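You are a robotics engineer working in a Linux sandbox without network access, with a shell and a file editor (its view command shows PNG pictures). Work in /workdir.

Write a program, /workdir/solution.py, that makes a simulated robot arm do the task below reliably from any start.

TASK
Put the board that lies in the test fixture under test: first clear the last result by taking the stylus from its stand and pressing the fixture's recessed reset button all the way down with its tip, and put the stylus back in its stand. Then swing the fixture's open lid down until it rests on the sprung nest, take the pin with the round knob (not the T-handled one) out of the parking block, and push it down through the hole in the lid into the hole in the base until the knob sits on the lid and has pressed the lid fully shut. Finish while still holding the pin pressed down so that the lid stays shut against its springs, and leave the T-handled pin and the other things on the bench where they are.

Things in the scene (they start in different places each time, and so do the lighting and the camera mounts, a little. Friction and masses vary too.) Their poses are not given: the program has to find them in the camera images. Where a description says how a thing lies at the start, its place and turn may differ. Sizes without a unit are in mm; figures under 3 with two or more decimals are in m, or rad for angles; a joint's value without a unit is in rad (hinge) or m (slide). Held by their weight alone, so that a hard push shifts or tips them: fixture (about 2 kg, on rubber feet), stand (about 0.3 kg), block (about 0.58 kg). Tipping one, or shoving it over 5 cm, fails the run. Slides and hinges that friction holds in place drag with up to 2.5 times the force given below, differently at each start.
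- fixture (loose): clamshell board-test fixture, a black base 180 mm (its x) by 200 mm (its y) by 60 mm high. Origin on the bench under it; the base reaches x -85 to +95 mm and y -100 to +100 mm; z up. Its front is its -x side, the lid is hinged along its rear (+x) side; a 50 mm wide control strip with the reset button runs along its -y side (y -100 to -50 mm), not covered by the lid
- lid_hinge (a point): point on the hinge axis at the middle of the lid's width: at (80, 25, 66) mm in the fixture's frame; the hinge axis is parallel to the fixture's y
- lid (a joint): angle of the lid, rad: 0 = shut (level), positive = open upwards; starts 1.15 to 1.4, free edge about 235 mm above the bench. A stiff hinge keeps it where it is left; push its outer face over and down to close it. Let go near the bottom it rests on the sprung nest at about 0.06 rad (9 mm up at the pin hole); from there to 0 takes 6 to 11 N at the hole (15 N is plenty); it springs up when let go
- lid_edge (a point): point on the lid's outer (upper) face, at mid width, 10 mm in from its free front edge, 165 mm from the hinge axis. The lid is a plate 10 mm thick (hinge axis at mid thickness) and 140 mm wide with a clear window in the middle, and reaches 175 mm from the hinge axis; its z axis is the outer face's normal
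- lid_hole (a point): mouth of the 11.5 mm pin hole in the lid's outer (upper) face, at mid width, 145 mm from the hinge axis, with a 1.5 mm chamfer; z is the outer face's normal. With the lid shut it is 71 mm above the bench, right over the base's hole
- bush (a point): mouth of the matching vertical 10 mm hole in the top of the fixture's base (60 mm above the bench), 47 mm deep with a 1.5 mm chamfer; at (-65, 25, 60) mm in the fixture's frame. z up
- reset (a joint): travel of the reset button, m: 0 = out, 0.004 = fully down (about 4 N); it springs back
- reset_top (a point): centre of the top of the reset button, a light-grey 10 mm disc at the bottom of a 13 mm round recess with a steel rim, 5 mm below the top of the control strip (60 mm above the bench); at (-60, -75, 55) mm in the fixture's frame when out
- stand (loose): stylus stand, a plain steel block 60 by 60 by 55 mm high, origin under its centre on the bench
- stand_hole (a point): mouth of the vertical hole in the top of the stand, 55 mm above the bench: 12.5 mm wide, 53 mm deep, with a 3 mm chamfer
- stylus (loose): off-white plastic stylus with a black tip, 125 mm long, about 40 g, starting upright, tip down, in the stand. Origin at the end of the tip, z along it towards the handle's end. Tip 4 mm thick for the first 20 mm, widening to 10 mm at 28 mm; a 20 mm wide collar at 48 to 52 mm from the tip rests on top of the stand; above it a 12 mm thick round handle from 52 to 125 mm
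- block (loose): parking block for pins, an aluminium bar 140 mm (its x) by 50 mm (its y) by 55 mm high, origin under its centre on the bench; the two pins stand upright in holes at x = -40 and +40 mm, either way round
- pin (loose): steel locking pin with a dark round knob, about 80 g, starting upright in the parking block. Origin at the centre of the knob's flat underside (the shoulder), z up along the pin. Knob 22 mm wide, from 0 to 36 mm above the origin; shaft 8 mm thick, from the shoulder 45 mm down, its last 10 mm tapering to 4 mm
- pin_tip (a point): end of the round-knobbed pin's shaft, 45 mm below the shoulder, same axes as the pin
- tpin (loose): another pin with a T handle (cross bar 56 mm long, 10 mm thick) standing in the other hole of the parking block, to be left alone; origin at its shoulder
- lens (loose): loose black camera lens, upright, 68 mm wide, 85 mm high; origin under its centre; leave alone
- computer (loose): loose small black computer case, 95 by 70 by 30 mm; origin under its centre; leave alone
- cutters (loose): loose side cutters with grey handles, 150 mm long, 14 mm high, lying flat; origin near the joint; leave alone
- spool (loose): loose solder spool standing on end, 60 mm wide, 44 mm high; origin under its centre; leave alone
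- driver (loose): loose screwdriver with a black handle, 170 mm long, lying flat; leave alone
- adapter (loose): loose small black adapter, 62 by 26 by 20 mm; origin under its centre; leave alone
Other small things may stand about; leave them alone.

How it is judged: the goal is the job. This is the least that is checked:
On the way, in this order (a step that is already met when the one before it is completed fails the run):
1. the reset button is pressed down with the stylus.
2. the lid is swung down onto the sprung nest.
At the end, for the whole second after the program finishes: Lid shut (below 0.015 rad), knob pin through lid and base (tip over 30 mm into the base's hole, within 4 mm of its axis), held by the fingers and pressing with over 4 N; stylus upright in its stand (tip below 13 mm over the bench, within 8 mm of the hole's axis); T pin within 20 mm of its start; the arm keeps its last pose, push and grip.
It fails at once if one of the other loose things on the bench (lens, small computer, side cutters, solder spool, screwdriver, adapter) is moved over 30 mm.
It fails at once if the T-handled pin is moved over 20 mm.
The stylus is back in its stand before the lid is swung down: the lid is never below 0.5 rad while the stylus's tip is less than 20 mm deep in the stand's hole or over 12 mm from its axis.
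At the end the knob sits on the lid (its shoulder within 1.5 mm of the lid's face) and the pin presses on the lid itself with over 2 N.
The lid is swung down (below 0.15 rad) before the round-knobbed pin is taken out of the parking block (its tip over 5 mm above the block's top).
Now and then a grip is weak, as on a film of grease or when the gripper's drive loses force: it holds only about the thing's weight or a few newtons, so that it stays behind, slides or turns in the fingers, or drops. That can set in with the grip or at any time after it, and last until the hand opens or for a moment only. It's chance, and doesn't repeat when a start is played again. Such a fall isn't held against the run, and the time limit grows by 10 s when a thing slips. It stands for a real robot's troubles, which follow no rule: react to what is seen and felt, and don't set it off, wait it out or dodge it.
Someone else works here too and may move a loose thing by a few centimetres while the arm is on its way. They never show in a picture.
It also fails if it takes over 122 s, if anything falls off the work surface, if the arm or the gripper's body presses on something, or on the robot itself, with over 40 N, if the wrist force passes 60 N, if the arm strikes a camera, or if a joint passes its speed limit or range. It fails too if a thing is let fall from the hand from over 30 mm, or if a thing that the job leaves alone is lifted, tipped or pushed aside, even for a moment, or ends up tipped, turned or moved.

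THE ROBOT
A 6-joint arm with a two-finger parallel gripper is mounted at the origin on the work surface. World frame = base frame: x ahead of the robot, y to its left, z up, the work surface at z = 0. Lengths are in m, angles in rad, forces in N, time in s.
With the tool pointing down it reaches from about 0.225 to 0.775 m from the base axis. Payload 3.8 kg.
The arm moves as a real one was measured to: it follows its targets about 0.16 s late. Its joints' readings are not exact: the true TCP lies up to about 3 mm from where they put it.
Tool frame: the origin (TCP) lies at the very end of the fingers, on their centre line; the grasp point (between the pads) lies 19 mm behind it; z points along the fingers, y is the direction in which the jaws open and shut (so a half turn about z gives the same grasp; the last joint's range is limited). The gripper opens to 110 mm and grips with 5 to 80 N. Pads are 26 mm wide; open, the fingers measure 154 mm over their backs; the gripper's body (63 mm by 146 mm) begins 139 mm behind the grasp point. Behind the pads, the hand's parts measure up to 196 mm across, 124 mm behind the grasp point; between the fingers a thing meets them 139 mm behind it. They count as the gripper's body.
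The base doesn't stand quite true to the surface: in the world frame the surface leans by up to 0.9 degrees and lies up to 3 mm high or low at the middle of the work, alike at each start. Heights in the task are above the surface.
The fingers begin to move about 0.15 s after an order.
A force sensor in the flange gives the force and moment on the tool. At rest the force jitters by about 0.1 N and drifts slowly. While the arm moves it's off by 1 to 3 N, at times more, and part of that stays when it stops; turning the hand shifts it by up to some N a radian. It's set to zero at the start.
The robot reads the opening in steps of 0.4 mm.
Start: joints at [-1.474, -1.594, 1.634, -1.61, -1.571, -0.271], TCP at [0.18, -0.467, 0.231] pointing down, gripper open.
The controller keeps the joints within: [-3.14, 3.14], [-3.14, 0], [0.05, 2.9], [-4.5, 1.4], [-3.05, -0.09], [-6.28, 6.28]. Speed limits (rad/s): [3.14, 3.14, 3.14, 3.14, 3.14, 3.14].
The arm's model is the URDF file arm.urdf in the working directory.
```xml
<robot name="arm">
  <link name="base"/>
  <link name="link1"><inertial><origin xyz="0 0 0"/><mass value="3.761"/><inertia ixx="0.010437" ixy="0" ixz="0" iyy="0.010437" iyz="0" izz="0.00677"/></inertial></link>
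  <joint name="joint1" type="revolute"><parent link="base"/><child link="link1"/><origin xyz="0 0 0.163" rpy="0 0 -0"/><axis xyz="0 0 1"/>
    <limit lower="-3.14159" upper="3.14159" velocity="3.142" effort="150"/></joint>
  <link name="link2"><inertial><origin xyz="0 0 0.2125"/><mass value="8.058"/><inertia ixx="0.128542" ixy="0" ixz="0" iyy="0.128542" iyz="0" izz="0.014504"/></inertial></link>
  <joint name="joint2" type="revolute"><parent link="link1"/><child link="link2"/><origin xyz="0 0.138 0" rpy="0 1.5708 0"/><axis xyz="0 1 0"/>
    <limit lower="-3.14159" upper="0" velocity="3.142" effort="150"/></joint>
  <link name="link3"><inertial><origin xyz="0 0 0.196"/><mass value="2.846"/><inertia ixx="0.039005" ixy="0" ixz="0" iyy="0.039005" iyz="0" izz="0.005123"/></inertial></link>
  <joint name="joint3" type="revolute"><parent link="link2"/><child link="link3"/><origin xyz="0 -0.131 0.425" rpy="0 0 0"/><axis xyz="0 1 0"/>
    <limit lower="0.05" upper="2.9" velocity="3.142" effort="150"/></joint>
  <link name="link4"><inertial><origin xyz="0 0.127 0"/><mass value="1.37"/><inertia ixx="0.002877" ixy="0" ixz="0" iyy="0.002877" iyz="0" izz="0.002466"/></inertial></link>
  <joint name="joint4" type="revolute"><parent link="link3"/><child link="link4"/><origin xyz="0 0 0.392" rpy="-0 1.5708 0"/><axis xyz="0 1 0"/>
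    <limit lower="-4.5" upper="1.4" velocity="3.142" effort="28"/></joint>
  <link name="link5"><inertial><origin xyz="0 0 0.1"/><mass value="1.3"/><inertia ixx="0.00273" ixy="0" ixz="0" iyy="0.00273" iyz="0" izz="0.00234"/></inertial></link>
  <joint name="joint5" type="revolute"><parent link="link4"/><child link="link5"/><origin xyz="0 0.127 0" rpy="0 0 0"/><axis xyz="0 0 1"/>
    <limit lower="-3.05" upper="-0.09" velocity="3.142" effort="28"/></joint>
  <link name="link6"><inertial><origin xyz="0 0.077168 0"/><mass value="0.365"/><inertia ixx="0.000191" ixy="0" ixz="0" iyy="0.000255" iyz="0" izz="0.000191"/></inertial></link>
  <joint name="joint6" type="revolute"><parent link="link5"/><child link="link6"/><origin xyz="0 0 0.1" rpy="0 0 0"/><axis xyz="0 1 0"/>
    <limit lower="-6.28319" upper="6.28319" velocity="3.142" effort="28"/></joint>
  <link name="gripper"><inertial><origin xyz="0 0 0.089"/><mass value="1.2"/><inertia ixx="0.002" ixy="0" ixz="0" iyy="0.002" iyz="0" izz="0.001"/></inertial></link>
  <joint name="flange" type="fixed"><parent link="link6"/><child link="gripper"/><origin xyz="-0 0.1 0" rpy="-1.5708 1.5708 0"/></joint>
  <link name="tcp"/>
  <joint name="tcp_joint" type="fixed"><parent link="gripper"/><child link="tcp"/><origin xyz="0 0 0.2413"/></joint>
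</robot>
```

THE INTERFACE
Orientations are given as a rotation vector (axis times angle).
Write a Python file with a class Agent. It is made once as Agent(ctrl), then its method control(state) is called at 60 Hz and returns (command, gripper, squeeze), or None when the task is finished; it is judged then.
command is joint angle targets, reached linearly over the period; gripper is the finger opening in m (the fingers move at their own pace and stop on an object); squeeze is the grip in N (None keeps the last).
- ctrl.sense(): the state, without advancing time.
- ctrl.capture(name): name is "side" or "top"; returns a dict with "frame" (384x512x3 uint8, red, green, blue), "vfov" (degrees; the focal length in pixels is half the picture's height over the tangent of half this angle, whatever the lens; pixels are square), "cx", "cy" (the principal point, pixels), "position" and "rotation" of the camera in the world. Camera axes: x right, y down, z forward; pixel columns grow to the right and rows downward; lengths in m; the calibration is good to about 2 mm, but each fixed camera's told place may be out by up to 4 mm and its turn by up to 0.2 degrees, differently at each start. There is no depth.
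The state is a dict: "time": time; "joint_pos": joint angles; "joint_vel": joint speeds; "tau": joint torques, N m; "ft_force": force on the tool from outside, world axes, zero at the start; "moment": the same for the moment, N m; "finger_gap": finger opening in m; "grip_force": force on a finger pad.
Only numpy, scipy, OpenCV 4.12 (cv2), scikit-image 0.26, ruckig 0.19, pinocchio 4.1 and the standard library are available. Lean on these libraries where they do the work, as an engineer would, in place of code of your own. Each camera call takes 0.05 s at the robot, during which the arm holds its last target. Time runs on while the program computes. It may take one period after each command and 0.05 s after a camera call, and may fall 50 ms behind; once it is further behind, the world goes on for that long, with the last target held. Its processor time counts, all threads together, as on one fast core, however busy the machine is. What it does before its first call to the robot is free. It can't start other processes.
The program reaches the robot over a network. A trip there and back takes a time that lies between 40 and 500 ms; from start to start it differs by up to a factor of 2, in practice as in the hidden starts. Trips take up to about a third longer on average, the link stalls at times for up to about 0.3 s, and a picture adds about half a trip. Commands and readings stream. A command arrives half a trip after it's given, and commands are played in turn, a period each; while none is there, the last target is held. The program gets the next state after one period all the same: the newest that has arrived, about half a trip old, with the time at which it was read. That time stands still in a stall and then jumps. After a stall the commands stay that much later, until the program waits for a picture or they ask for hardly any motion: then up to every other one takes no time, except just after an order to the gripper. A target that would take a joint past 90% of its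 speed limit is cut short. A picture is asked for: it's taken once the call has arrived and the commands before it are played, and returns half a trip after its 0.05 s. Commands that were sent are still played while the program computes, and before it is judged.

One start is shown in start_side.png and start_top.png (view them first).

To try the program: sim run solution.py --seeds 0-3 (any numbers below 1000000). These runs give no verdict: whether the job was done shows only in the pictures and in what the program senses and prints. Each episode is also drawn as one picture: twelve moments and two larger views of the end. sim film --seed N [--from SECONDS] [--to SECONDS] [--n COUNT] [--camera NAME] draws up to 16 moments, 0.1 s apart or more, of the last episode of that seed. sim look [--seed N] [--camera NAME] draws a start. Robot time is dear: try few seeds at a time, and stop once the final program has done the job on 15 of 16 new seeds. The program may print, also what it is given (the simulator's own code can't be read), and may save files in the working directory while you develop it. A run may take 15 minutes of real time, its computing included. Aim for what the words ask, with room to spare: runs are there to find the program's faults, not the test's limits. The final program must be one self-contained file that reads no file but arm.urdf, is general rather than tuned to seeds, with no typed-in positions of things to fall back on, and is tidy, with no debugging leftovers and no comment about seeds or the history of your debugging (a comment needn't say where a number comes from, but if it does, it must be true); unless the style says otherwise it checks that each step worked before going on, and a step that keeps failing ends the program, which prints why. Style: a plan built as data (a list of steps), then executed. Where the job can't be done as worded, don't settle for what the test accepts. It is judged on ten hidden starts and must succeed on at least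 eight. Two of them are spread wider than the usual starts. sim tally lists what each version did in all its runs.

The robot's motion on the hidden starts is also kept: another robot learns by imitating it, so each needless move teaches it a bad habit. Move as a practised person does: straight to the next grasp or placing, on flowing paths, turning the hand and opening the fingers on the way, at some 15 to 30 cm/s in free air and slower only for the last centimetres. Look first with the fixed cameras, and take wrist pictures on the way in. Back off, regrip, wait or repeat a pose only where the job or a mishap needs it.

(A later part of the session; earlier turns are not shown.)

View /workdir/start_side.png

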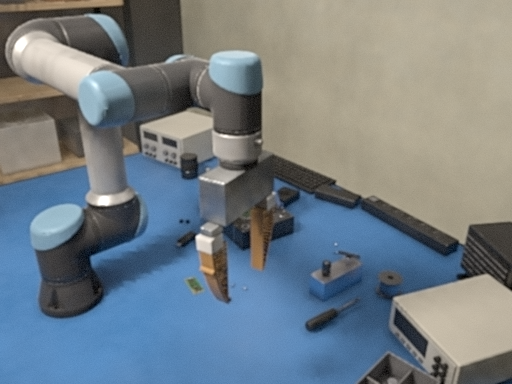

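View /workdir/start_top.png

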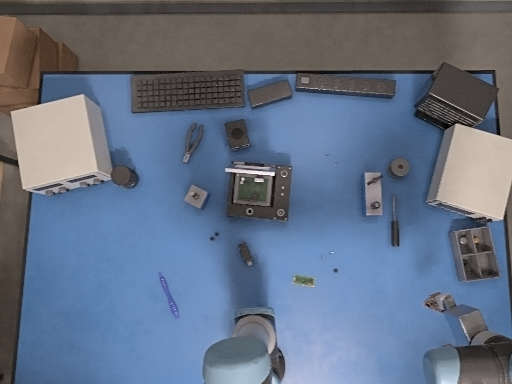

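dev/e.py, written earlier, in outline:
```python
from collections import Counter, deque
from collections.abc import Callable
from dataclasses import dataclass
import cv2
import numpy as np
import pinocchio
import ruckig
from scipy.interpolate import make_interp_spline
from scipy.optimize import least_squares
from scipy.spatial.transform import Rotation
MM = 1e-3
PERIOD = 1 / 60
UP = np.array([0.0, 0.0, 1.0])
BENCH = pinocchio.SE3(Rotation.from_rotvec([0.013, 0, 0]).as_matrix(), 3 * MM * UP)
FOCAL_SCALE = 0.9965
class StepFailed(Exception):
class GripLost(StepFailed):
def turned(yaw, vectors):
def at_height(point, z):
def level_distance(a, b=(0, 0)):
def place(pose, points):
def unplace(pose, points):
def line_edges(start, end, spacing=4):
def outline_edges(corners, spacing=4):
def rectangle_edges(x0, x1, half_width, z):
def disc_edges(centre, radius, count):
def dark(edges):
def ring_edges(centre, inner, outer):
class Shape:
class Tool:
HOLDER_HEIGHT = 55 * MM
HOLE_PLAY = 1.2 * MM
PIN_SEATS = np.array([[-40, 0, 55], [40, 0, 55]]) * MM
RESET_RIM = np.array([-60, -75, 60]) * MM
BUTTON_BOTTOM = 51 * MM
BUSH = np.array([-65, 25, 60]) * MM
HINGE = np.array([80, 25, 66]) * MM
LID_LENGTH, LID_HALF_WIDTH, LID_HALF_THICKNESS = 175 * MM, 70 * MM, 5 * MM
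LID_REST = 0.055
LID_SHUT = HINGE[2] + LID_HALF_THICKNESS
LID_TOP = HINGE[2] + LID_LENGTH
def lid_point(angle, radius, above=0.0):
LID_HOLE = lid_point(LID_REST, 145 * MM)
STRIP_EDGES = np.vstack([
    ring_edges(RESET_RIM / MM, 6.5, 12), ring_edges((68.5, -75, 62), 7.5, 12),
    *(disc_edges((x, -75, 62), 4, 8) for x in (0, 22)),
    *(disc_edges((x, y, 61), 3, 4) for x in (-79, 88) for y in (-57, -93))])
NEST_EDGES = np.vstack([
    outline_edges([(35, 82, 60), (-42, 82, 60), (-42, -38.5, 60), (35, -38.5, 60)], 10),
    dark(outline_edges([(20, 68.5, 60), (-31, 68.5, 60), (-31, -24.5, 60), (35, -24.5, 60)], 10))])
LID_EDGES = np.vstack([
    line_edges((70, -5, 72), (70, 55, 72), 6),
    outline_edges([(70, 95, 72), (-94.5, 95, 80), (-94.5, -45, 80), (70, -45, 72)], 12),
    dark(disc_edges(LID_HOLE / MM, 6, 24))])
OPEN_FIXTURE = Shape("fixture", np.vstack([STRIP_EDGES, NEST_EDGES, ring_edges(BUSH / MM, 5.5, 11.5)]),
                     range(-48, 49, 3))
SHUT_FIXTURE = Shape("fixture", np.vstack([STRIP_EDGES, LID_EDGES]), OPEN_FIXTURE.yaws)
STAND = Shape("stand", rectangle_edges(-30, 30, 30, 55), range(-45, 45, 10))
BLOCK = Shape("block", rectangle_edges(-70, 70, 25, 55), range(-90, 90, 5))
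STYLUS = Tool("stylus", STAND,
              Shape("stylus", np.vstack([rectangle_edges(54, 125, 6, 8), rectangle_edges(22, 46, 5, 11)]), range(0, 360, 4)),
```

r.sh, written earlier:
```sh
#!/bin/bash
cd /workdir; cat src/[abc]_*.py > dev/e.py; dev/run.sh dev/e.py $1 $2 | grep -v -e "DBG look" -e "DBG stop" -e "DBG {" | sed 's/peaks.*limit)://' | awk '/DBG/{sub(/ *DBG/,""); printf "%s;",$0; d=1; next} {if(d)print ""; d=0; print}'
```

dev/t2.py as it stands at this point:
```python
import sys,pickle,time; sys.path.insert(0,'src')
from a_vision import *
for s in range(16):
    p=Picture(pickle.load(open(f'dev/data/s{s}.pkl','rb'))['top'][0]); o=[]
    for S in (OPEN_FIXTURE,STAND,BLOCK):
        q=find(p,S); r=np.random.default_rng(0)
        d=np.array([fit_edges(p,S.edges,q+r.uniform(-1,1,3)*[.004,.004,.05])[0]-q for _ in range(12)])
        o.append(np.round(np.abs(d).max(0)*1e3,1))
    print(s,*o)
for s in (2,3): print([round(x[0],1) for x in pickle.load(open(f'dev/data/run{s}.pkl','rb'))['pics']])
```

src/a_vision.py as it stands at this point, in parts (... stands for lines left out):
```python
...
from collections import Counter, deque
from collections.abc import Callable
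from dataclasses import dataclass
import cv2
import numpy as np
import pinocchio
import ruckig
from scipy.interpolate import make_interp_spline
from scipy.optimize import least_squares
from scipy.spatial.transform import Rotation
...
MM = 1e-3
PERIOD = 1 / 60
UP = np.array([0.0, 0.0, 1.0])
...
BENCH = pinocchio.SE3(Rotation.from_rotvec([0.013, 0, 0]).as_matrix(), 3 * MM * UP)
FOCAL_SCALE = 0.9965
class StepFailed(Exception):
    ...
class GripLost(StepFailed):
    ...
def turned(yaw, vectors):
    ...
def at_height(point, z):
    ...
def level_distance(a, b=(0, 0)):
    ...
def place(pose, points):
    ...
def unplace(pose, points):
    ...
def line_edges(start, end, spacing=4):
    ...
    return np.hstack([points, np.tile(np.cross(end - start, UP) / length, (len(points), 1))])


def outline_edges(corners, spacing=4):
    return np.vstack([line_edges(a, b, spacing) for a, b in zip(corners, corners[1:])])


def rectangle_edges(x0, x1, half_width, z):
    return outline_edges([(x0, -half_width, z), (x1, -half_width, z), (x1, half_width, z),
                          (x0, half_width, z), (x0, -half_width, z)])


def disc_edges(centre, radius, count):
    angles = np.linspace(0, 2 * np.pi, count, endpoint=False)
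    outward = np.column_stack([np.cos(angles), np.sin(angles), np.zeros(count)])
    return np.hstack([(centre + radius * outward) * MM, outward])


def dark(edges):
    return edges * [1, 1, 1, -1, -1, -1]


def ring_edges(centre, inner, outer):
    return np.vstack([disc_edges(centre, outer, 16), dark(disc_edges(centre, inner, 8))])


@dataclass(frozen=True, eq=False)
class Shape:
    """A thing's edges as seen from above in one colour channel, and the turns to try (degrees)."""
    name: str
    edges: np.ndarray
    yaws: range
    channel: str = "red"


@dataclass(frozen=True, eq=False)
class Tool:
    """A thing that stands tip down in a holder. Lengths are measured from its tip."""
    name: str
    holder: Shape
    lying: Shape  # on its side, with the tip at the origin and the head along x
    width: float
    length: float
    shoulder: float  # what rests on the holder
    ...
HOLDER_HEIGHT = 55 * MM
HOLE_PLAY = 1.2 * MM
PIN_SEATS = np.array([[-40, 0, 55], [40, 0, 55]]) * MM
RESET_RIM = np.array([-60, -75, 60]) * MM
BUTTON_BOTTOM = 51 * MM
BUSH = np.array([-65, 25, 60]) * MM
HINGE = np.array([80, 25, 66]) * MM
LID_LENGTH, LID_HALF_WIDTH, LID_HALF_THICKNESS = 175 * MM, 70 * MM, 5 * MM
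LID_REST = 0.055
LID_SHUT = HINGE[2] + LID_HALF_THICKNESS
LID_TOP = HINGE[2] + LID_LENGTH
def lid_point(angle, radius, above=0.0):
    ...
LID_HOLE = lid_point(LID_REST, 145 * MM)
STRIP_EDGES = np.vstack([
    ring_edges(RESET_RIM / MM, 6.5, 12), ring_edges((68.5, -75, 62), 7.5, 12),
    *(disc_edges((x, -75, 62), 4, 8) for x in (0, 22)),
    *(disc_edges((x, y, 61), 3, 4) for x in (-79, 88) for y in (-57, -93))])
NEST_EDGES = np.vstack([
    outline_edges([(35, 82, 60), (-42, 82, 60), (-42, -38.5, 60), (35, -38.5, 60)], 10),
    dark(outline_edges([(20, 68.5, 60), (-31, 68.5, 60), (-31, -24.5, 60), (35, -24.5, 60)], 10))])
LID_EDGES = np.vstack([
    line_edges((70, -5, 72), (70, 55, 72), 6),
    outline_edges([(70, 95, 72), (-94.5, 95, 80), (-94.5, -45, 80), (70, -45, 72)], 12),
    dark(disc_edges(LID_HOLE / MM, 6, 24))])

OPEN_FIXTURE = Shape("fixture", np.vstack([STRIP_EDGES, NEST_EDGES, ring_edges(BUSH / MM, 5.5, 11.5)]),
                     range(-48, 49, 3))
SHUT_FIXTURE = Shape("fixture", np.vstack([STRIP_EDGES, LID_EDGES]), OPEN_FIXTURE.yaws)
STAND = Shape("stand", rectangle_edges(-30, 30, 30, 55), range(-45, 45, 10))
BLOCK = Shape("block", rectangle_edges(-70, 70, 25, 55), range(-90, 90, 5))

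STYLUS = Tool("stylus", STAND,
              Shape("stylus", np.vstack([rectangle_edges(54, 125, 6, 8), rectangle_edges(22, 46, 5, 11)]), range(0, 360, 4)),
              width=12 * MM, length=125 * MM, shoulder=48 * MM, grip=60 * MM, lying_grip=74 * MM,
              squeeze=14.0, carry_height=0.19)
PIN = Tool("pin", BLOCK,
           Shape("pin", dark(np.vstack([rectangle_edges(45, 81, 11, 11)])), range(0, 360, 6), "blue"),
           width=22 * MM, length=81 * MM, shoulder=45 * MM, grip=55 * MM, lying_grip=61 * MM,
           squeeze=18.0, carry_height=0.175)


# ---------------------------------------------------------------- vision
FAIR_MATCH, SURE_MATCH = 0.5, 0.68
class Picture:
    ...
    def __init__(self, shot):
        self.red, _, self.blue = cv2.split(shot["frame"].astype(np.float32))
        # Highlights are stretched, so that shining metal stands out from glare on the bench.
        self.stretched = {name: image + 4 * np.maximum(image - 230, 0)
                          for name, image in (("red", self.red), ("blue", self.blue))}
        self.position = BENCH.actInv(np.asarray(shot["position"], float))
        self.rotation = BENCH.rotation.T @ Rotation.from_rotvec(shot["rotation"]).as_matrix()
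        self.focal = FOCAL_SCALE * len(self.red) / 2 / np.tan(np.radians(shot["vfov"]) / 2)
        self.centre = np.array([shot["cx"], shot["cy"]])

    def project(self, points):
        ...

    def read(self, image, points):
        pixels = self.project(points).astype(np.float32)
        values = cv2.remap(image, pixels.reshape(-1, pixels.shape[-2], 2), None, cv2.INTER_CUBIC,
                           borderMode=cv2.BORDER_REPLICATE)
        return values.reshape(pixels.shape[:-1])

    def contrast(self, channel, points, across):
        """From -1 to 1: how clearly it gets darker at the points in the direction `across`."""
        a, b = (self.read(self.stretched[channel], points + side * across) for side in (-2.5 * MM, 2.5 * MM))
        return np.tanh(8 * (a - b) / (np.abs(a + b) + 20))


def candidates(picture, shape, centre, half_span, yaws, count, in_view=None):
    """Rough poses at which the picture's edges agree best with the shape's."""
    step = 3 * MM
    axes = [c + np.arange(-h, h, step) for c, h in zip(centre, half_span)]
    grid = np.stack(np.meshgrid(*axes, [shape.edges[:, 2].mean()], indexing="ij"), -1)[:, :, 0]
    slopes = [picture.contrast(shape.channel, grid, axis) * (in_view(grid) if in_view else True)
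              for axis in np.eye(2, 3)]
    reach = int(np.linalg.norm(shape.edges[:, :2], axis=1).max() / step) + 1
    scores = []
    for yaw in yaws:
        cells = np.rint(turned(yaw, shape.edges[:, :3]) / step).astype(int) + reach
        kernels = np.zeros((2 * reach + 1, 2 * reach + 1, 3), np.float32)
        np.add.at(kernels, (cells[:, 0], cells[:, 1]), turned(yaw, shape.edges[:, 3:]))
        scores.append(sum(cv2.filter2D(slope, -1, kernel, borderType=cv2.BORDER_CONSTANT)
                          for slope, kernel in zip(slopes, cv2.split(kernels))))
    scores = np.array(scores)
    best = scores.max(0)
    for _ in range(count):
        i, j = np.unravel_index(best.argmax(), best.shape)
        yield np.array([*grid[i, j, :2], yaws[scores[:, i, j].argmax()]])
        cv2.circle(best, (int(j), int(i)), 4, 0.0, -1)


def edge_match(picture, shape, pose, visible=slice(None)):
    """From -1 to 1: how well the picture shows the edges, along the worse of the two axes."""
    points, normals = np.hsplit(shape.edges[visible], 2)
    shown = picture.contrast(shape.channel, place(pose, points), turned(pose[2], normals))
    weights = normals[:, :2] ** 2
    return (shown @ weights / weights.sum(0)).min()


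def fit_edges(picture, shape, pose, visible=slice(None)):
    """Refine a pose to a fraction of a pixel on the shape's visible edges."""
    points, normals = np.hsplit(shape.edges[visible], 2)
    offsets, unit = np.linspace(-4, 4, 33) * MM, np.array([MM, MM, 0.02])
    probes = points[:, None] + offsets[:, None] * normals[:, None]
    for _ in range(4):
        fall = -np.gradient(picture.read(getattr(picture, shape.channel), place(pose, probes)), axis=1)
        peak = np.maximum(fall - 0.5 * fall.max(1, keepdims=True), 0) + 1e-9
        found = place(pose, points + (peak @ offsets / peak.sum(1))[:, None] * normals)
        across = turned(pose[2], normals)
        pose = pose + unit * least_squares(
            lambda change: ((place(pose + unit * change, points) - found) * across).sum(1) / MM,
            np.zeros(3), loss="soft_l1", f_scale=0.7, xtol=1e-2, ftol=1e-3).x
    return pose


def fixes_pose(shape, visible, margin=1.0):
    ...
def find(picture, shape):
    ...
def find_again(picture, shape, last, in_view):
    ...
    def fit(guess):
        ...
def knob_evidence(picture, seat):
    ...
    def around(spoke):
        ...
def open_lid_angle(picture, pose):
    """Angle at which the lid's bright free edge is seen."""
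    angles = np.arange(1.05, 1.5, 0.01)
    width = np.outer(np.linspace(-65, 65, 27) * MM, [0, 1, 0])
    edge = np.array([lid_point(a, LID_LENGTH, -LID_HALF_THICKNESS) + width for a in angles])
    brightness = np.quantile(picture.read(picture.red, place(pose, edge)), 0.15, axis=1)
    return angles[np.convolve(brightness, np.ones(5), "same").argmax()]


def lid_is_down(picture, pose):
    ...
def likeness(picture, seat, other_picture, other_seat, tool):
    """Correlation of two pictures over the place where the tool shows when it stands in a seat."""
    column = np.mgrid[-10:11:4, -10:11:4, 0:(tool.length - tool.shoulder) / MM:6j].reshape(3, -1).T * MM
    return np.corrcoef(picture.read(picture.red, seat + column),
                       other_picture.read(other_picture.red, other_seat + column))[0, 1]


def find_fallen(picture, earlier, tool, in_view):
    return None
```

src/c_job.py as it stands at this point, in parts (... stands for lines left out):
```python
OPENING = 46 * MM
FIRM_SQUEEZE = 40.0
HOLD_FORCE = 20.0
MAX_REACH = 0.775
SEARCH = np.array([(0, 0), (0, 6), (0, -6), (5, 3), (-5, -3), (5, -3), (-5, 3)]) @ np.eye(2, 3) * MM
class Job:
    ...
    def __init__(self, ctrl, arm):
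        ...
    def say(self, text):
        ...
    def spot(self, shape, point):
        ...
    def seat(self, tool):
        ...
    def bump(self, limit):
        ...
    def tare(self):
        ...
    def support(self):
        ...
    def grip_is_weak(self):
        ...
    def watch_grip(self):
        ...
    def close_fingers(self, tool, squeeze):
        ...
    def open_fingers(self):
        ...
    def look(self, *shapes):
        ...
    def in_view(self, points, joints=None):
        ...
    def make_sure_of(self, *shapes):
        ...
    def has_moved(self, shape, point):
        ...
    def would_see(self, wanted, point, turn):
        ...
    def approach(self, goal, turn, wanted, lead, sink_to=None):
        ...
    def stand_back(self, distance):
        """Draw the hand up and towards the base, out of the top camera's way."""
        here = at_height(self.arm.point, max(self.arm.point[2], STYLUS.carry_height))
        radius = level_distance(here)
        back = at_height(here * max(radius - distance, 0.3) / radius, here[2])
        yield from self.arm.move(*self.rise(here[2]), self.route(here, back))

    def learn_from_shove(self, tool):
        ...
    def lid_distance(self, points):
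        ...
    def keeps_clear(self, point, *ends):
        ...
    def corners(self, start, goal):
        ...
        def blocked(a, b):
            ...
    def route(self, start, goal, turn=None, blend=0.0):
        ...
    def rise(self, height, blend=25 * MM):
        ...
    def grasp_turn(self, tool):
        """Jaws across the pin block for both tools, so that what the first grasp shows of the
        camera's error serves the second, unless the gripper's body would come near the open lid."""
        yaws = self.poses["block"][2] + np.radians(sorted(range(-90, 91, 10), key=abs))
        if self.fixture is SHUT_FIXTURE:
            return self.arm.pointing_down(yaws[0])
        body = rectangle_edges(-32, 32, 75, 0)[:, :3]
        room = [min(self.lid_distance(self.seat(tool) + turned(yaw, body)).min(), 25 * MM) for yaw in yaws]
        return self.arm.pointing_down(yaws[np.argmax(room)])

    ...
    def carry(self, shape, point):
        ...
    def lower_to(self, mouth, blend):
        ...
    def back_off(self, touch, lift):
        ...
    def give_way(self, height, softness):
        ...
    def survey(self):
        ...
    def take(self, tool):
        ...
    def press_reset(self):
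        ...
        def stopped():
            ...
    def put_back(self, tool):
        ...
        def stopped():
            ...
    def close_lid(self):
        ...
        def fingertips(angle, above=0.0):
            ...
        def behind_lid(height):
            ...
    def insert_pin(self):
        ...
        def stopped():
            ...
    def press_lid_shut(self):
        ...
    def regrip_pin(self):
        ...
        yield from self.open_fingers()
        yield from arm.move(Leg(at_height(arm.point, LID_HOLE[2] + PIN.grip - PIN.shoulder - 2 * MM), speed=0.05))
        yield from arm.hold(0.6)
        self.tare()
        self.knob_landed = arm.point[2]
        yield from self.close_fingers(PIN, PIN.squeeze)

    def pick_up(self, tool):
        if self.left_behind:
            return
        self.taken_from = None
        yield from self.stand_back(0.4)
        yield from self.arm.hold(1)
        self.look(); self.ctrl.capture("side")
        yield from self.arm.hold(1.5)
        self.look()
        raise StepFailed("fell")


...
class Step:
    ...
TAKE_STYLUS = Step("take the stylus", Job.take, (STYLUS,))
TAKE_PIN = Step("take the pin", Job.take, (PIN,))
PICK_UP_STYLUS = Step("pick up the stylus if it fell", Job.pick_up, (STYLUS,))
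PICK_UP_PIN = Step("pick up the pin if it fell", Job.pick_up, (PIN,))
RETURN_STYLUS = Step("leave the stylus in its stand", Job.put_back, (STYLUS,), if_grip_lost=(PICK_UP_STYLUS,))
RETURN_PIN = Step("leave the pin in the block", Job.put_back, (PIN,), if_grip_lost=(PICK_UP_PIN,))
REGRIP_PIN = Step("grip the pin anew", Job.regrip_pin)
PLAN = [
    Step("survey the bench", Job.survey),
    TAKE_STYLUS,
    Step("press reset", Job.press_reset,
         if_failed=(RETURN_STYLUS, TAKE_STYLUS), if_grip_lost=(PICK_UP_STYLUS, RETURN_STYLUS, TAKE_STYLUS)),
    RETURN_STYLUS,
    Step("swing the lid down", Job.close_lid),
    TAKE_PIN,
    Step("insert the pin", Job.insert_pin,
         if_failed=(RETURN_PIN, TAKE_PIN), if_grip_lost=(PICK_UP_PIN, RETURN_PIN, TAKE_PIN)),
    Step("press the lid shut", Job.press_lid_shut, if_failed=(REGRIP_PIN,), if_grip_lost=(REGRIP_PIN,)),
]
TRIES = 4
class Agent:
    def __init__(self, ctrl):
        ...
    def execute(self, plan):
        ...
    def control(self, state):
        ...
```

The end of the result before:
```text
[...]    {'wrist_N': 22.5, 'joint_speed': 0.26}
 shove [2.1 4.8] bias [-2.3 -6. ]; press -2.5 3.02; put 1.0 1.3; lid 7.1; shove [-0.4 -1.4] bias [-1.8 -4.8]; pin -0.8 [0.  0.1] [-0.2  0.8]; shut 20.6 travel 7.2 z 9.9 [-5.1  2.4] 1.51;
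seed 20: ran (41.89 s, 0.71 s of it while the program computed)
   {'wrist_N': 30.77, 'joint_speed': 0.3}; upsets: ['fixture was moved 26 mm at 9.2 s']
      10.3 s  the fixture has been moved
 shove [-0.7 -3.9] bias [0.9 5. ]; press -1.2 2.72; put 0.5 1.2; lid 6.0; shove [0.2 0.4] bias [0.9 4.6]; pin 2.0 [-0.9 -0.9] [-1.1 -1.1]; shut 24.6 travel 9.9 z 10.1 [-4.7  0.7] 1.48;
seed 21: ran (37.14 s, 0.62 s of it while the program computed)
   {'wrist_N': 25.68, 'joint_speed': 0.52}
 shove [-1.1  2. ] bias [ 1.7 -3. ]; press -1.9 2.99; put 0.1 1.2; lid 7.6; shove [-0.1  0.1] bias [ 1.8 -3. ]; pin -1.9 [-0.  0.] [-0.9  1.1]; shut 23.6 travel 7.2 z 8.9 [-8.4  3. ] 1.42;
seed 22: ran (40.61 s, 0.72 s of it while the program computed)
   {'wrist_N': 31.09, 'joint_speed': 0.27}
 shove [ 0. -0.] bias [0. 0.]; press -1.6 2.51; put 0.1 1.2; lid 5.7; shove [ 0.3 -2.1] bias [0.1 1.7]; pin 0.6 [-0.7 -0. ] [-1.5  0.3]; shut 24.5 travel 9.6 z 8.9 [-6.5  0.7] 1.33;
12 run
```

```bash
cd /workdir; cat > dev/drop.py <<'E'

_A0 = Agent
class Agent(_A0):
    n = 0; tool = None
    def execute(s, plan):
        k = int(s.job.ctrl.capture('top')['position'][0] * 1e5)
        s.tool = (STYLUS, PIN)[k % 2]; s.when = 50 + (k // 2) % 70
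        print('TEST drop', s.tool.name, s.when)
        yield from super().execute(plan[:4] if s.tool is STYLUS else plan[:1] + plan[4:])
    def control(s, st):
        r = super().control(st)
        if r and (s.job.held is s.tool or s.n > s.when): s.n += 1
        if r and s.when < s.n < s.when + 22: return r[0], s.tool.width + .003, r[2]
        return r
E
cp dev/drop.py dev/drop1.py; echo 'TRIES=2
def _pu(job,tool):
    try: yield from Job.pick_up(job,tool)
    except StepFailed:
        global TRIES; TRIES=1; raise
object.__setattr__(PICK_UP_PIN,"action",_pu); object.__setattr__(PICK_UP_STYLUS,"action",_pu)' >> dev/drop1.py
dev/r.sh 30-39 dev/drop1.py; python3 - <<'E'
import pickle,numpy as np,cv2
o=[]
for s in range(30,40):
    try: P=[x for x in pickle.load(open(f'dev/data/run{s}.pkl','rb'))['pics'] if x[1]=='top']
    except Exception: continue
    a=cv2.resize(P[-1][2]['frame'][125:265,100:410,::-1],None,fx=3,fy=3,interpolation=cv2.INTER_CUBIC); cv2.putText(a,str(s),(5,20),0,.7,(0,255,255),2); o.append(a)
if len(o)%2: o.append(o[0]*0)
cv2.imwrite('dev/z.png',np.vstack([np.hstack(o[i:i+2]) for i in range(0,len(o),2)]))
E
```

View /workdir/dev/z.png

```text
seed 30: ran (13.46 s, 0.62 s of it while the program computed)
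   {'wrist_N': 2.28, 'joint_speed': 0.24}
    TEST drop stylus 62
       6.8 s  the grip on the stylus gave way; it may have slid
       7.2 s  'press reset' failed: the stylus slipped out of the fingers
      11.7 s  giving up, 'pick up the stylus if it fell' failed 1 times: fell
seed 31: ran (20.04 s, 0.64 s of it while the program computed)
   {'wrist_N': 8.61, 'joint_speed': 0.45}; upsets: ['fixture was moved 18 mm at 5.7 s']
    TEST drop pin 70
 lid 7.6;
      13.1 s  the grip on the pin gave way; it may have slid
      13.6 s  'insert the pin' failed: the pin slipped out of the fingers
      18.3 s  giving up, 'pick up the pin if it fell' failed 1 times: fell
seed 32: ran (11.98 s, 0.61 s of it while the program computed)
   {'wrist_N': 2.29, 'joint_speed': 0.18}
    TEST drop stylus 106
       6.0 s  'press reset' failed: the grip on the stylus is weak
 shove [-1.1  7.9] bias [ 1.6 -9. ];
      10.0 s  the grip on the stylus gave way; it may have slid
      10.4 s  giving up, 'press reset' failed 2 times: the stylus slipped out of the fingers
seed 33: ran (15.77 s, 0.62 s of it while the program computed)
   {'wrist_N': 1.35, 'joint_speed': 0.24}
    TEST drop stylus 94
       8.5 s  the grip on the stylus gave way; it may have slid
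 shove [0.1 0.2] bias [-0.  -0.2];
       9.2 s  'press reset' failed: the stylus slipped out of the fingers
      13.8 s  giving up, 'pick up the stylus if it fell' failed 1 times: fell
seed 34: ran (19.81 s, 0.62 s of it while the program computed)
   {'wrist_N': 6.94, 'joint_speed': 0.24}
    TEST drop pin 82
 lid 7.4;
      13.1 s  the grip on the pin gave way; it may have slid
      13.5 s  'insert the pin' failed: the pin slipped out of the fingers
      18.0 s  giving up, 'pick up the pin if it fell' failed 1 times: fell
seed 35: ran (24.57 s, 0.73 s of it while the program computed)
   {'wrist_N': 7.01, 'joint_speed': 0.3}; upsets: ['fixture was moved 22 mm at 4.3 s']
    TEST drop pin 109
       3.9 s  no clear view of the fixture; standing back
       5.5 s  the fixture has been moved
 lid 7.1; shove [0.4 0.1] bias [ 0. -0.];
      17.7 s  'insert the pin' failed: the pin slipped out of the fingers
      22.6 s  giving up, 'pick up the pin if it fell' failed 1 times: fell
seed 36: ran (20.15 s, 0.6 s of it while the program computed)
   {'wrist_N': 8.58, 'joint_speed': 0.23}
    TEST drop pin 67
 lid 7.9;
      13.8 s  the grip on the pin gave way; it may have slid
      14.3 s  'insert the pin' failed: the pin slipped out of the fingers
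      18.4 s  giving up, 'pick up the pin if it fell' failed 1 times: fell
seed 37: ran (20.67 s, 0.66 s of it while the program computed)
   {'wrist_N': 8.84, 'joint_speed': 0.4}
    TEST drop pin 63
 lid 8.6;
      13.5 s  the grip on the pin gave way; it may have slid
      13.9 s  'insert the pin' failed: the pin slipped out of the fingers
      18.7 s  giving up, 'pick up the pin if it fell' failed 1 times: fell
seed 38: ran (13.05 s, 0.6 s of it while the program computed)
   {'wrist_N': 2.29, 'joint_speed': 0.29}; upsets: ['fixture was moved 34 mm at 4.1 s']
    TEST drop stylus 55
       8.1 s  'press reset' failed: the grip on the stylus is weak
      10.8 s  the grip on the stylus gave way; it may have slid
      11.3 s  giving up, 'press reset' failed 2 times: the stylus slipped out of the fingers
seed 39: ran (20.78 s, 0.61 s of it while the program computed)
   {'wrist_N': 7.27, 'joint_speed': 0.24}
    TEST drop pin 92
 lid 7.0;
      14.1 s  the grip on the pin gave way; it may have slid
      14.6 s  'insert the pin' failed: the pin slipped out of the fingers
      19.0 s  giving up, 'pick up the pin if it fell' failed 1 times: fell
10 run
```

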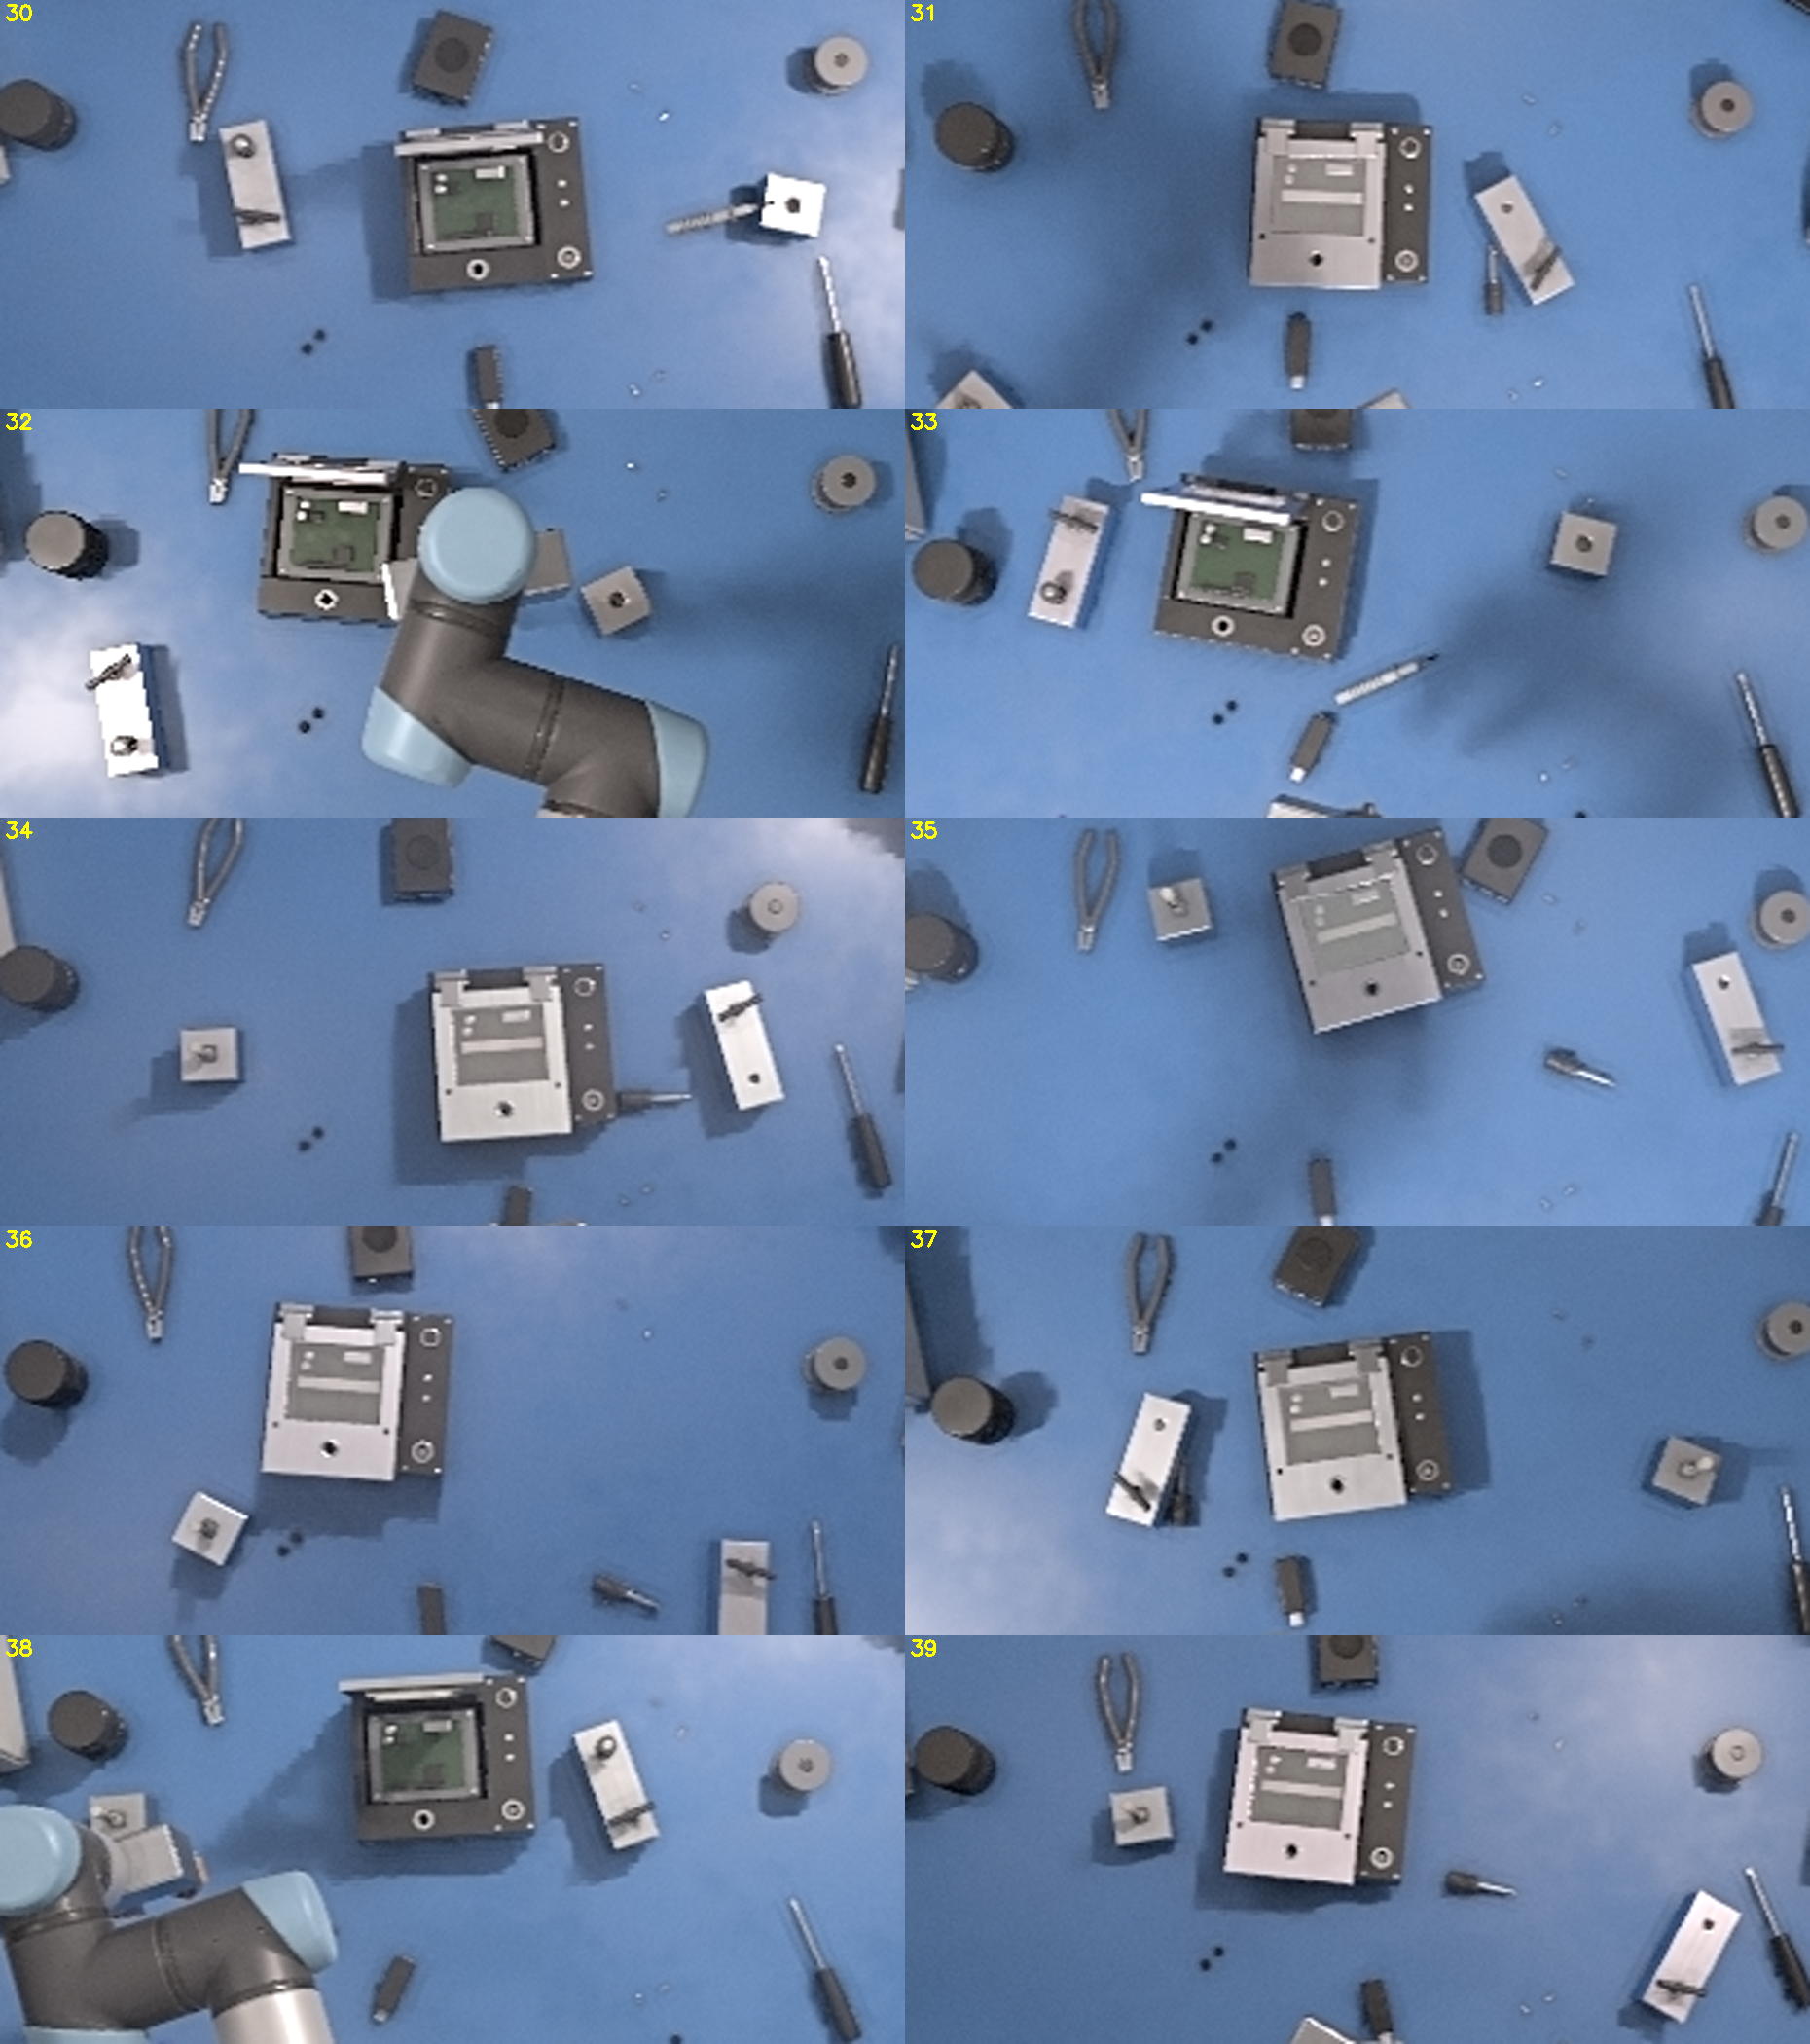

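```bash
cd /workdir; python3 - <<'E'
def between(s,a,b,new):
    i=s.index(a); j=s.index(b,i) if b else len(s); return s[:i]+new+s[j:]
s=open('src/a_vision.py').read()
s=between(s,'    """A thing\'s edges as seen','\n\n@dataclass(frozen=True, eq=False)\nclass Tool','''    """A thing's edges as seen from above, the turns to try (degrees) and the box that it fills."""
    name: str
    edges: np.ndarray
    yaws: range
    box: tuple  # half length, half width and height, in mm
''')
s=s.replace("    lying: Shape  # on its side, with the tip at the origin and the head along x\n","")
s=between(s,'OPEN_FIXTURE = ','\n\n# ------','''OPEN_FIXTURE = Shape("fixture", np.vstack([STRIP_EDGES, NEST_EDGES, ring_edges(BUSH / MM, 5.5, 11.5)]),
                     range(-48, 49, 3), (95, 100, 65))
SHUT_FIXTURE = Shape("fixture", np.vstack([STRIP_EDGES, LID_EDGES]), OPEN_FIXTURE.yaws, (95, 100, 80))
STAND = Shape("stand", rectangle_edges(30, 30, 55), range(-45, 45, 10), (30, 30, 55))
BLOCK = Shape("block", rectangle_edges(70, 25, 55), range(-90, 90, 5), (70, 28, 88))

STYLUS = Tool("stylus", STAND, width=12 * MM, length=125 * MM, shoulder=48 * MM,
              grip=60 * MM, lying_grip=74 * MM, squeeze=14.0, carry_height=0.19)
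PIN = Tool("pin", BLOCK, width=22 * MM, length=81 * MM, shoulder=45 * MM,
           grip=55 * MM, lying_grip=60 * MM, squeeze=18.0, carry_height=0.175)
''')
s=between(s,"def rectangle_edges","\n\ndef disc_edges",'''def rectangle_edges(half_x, half_y, z):
    return outline_edges([(i * half_x, j * half_y, z) for i, j in ((-1, -1), (1, -1), (1, 1), (-1, 1), (-1, -1))])
''')
s=between(s,"        self.stretched =","        self.position =","        self.stretched = self.red + 4 * np.maximum(self.red - 230, 0)\n")
s=s.replace("contrast(self, channel, points","contrast(self, points").replace("self.stretched[channel]","self.stretched").replace("contrast(shape.channel, ","contrast(").replace("getattr(picture, shape.channel)","picture.red")
s=s.replace('''        self.position = BENCH''','''        self.greyness = (self.red + 10) / (self.blue + 10)
        self.position = BENCH''')
s=between(s,"def find_fallen",None,'''def find_fallen(picture, earlier, tool, is_open_bench):
    """Tip of a tool that has come to lie on the bench and the direction to its head, or None."""
    step = 2 * MM
    grid = np.stack(np.meshgrid(np.arange(0.15, 0.85, step), np.arange(-0.6, 0.6, step), [tool.width / 2],
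                                indexing="ij"), -1)[:, :, 0]
    change = picture.read(picture.greyness, grid) - earlier.read(earlier.greyness, grid)
    changed = change > 0.16
    changed[changed] = is_open_bench(grid[changed])
    _, labels, stats, _ = cv2.connectedComponentsWithStats(changed.astype(np.uint8))
    areas = stats[:, cv2.CC_STAT_AREA] * step ** 2
    for label in np.argsort(-areas):
        if not 600 * MM ** 2 < areas[label] < 2600 * MM ** 2:
            continue
        points = grid[labels == label]
        centre = points.mean(0)
        axes = np.linalg.svd(points - centre, full_matrices=False)[2]
        along, across, _ = axes @ (points - centre).T
        if not 0.7 < np.ptp(along) / tool.length < 1.2 or np.ptp(across) > 34 * MM:
            continue
        # The stylus's head is its bright end, the pin's its wide end.
        weight = picture.read(picture.red, points) if tool is STYLUS else np.ones(len(points))
        ends = [weight[side * along > (side * along).max() - 20 * MM].sum() for side in (1, -1)]
        to_head = axes[0] if ends[0] > ends[1] else -axes[0]
        head = np.quantile((points - centre) @ to_head, 0.985)
        return centre + (head - tool.length) * to_head, to_head
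    return None
''')
open('src/a_vision.py','w').write(s)

s=open('src/c_job.py').read()
s=s.replace("rectangle_edges(-32, 32, 75, 0)","rectangle_edges(32, 75, 0)")
s=between(s,"    def pick_up","\n\n# -------",'''    # -- a tool that has fallen

    def room(self, points):
        """Distance of each point from the nearest of fixture, open lid, stand and block."""
        gaps = [np.linalg.norm(np.maximum(abs(unplace(self.poses[shape.name], points - self.bias))
                                          - np.array(shape.box) * MM, 0), axis=-1)
                for shape in (self.fixture, STAND, BLOCK)]
        if self.fixture is OPEN_FIXTURE:
            gaps.append(np.hypot(self.lid_distance(points), np.maximum(points[..., 2] - LID_TOP, 0)))
        return np.min(gaps, axis=0)

    def hand_fits(self, point, turn, opening, fingers_from):
        """Whether the hand, from this far behind the TCP on, is clear and its wrist within easy reach."""
        fingers = [(x * (13 * MM + back / 25), y * (opening / 2 + 6 * MM + min(back / 4, 16 * MM)), -back)
                   for back in np.arange(fingers_from, 0.16, 0.01) for x in (-1, 1) for y in (-1, 0, 1)]
        body = [(x * 0.04, y * 0.08, -back) for back in (0.155, 0.24, 0.34) for x in (-1, 1) for y in (-1, 0, 1)]
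        return (self.room(point + turn.apply(fingers + body)).min() > 3 * MM
                and level_distance(point - turn.apply(0.34 * UP)) > 0.27
                and self.arm.inverse(point, turn) is not None)

    def pick_up(self, tool):
        """Find a tool that left the fingers; if it lies on the bench, take it with a leaning hand
        and swing it upright."""
        arm = self.arm
        if self.left_behind:
            return
        self.taken_from = None
        yield from self.stand_back(0.4)
        yield from arm.settle()
        self.look(self.fixture, STAND, BLOCK)
        seats = [place(poses[tool.holder.name], self.seats[tool]) for poses in (self.poses, self.first_poses)]
        lying = find_fallen(self.picture, self.first_picture, tool, self.is_open_bench)
        if lying is None:
            if likeness(self.picture, seats[0], self.first_picture, seats[1], tool) > 0.75:
                return
            raise StepFailed(f"the {tool.name} is to be seen neither in its {tool.holder.name} nor on the bench")
        tip, to_head = lying
        spot, opening = at_height(tip + self.bias + tool.lying_grip * to_head, 0), tool.width + 18 * MM
        jaw = np.cross(UP, to_head)
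        for lean in np.radians([45, 35, 25, 18]):
            turn = Rotation.from_rotvec(lean * jaw) * arm.pointing_down(np.arctan2(to_head[1], to_head[0]))
            on_bench = spot + 13 * MM * np.sin(lean) * UP
            if self.hand_fits(on_bench, turn, opening, 0):
                break
        else:
            raise StepFailed(f"the {tool.name} lies where the hand cannot get at it")
        arm.opening = opening
        yield from arm.move(self.route(arm.point, at_height(spot, 0.15), turn, 30 * MM),
                            Leg(on_bench + 8 * MM * UP, speed=0.1), until=self.bump(15))
        yield from arm.settle()
        self.tare()
        yield from arm.move(Leg(arm.point - 17 * MM * UP, speed=0.005), until=lambda: self.support() > 3)
        print("DBG bench", np.round(np.degrees(lean)), np.round((arm.position() - on_bench) * 1e3, 1), np.round(spot, 3), np.round(to_head, 2))
        arm.aim(at_height(arm.point, arm.position()[2] + MM))
        yield from self.close_fingers(tool, 0.6 * FIRM_SQUEEZE)
        self.reach, self.slipped = tool.lying_grip, True
        upright = Rotation.from_rotvec(-np.pi / 2 * jaw) * turn
        in_holder = self.seat(tool) + (tool.lying_grip - tool.shoulder) * UP
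        turns = [Rotation.from_rotvec(yaw * UP) * upright for yaw in np.radians(sorted(range(-165, 166, 15), key=abs))]
        turn = next((t for t in turns if self.hand_fits(in_holder, t, OPENING, 0.12)), upright)
        yield from arm.move(*self.rise(tool.carry_height, 0.05), Leg(at_height(spot, tool.carry_height), turn))

    def is_open_bench(self, points):
        """Which points the camera sees past the arm, the fixture and the holders."""
        eye = self.picture.position
        sight = points + np.linspace(0, 0.06, 4)[:, None, None] * (eye - points)
        return self.in_view(points) & (self.room(sight + self.bias).min(0) > 2 * MM)
''')
s=s.replace("yield from self.arm.move(*self.rise(here[2]), self.route(here, back))","turn = None if self.held else self.arm.pointing_down(self.poses[\"block\"][2])\n        yield from self.arm.move(*self.rise(here[2]), self.route(here, back, turn))")
open('src/c_job.py','w').write(s)
E
cat src/[abc]_*.py > dev/e.py
cat > dev/t5.py <<'E'
import sys,pickle; sys.path.insert(0,'dev')
from e import *
o=[]
for s,T in [(30,STYLUS),(33,STYLUS)]+[(k,PIN) for k in (31,34,35,36,37,39)]:
    P=[x for x in pickle.load(open(f'dev/data/run{s}.pkl','rb'))['pics'] if x[1]=='top']
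    class C:
        q=[P[0][2],P[-2][2]]
        def capture(s,n): return s.q.pop(0)
    a=Arm(); a.update(P[-2][3]); j=Job(C(),a); list(j.survey())
    if T is PIN: j.fixture=SHUT_FIXTURE
    j.look(j.fixture,STAND,BLOCK); r=find_fallen(j.picture,j.first_picture,T,j.is_open_bench)
    if r is None: print(s,None); continue
    tip,h=r; print(s,np.round(r,3).tolist(),[j.hand_fits(at_height(tip+T.lying_grip*h,.008),Rotation.from_rotvec(l*np.cross(UP,h))*a.pointing_down(np.arctan2(h[1],h[0])),T.width+.018,0) for l in np.radians([45,35,25,18])])
    g=tip+np.mgrid[-30:30:.33,-20:150:.33].transpose(1,2,0)@np.array([np.cross(UP,h),h])*MM
    im=np.clip(j.picture.read(j.picture.red,g),0,255).astype(np.uint8); im[::4,[60,60+int(T.length*3030)]]=255; im[91,::8]=0; o.append(im)
cv2.imwrite('dev/z.png',np.vstack(o))
E
python3 dev/t5.py | grep -v DBG
```

View /workdir/dev/z.png

```text
30 [[0.515, -0.22, 0.006], [0.222, -0.975, 0.0]] [np.False_, np.False_, True, True]
33 [[0.476, -0.078, 0.006], [-0.422, 0.907, -0.0]] [np.False_, np.False_, np.False_, True]
  16.4 s  the fixture has been moved
31 [[0.525, -0.172, 0.011], [-0.998, -0.058, -0.0]] [np.False_, np.False_, np.False_, np.False_]
34 [[0.465, -0.278, 0.011], [-0.092, 0.996, -0.0]] [np.False_, np.False_, np.False_, np.False_]
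  20.6 s  the fixture has been moved
35 [[0.473, -0.284, 0.011], [0.38, 0.925, 0.0]] [True, True, True, True]
36 [[0.337, -0.266, 0.011], [0.368, 0.93, 0.0]] [True, True, True, True]
37 [[0.538, 0.221, 0.011], [-0.997, 0.072, -0.0]] [np.False_, np.False_, np.False_, np.False_]
39 None
```

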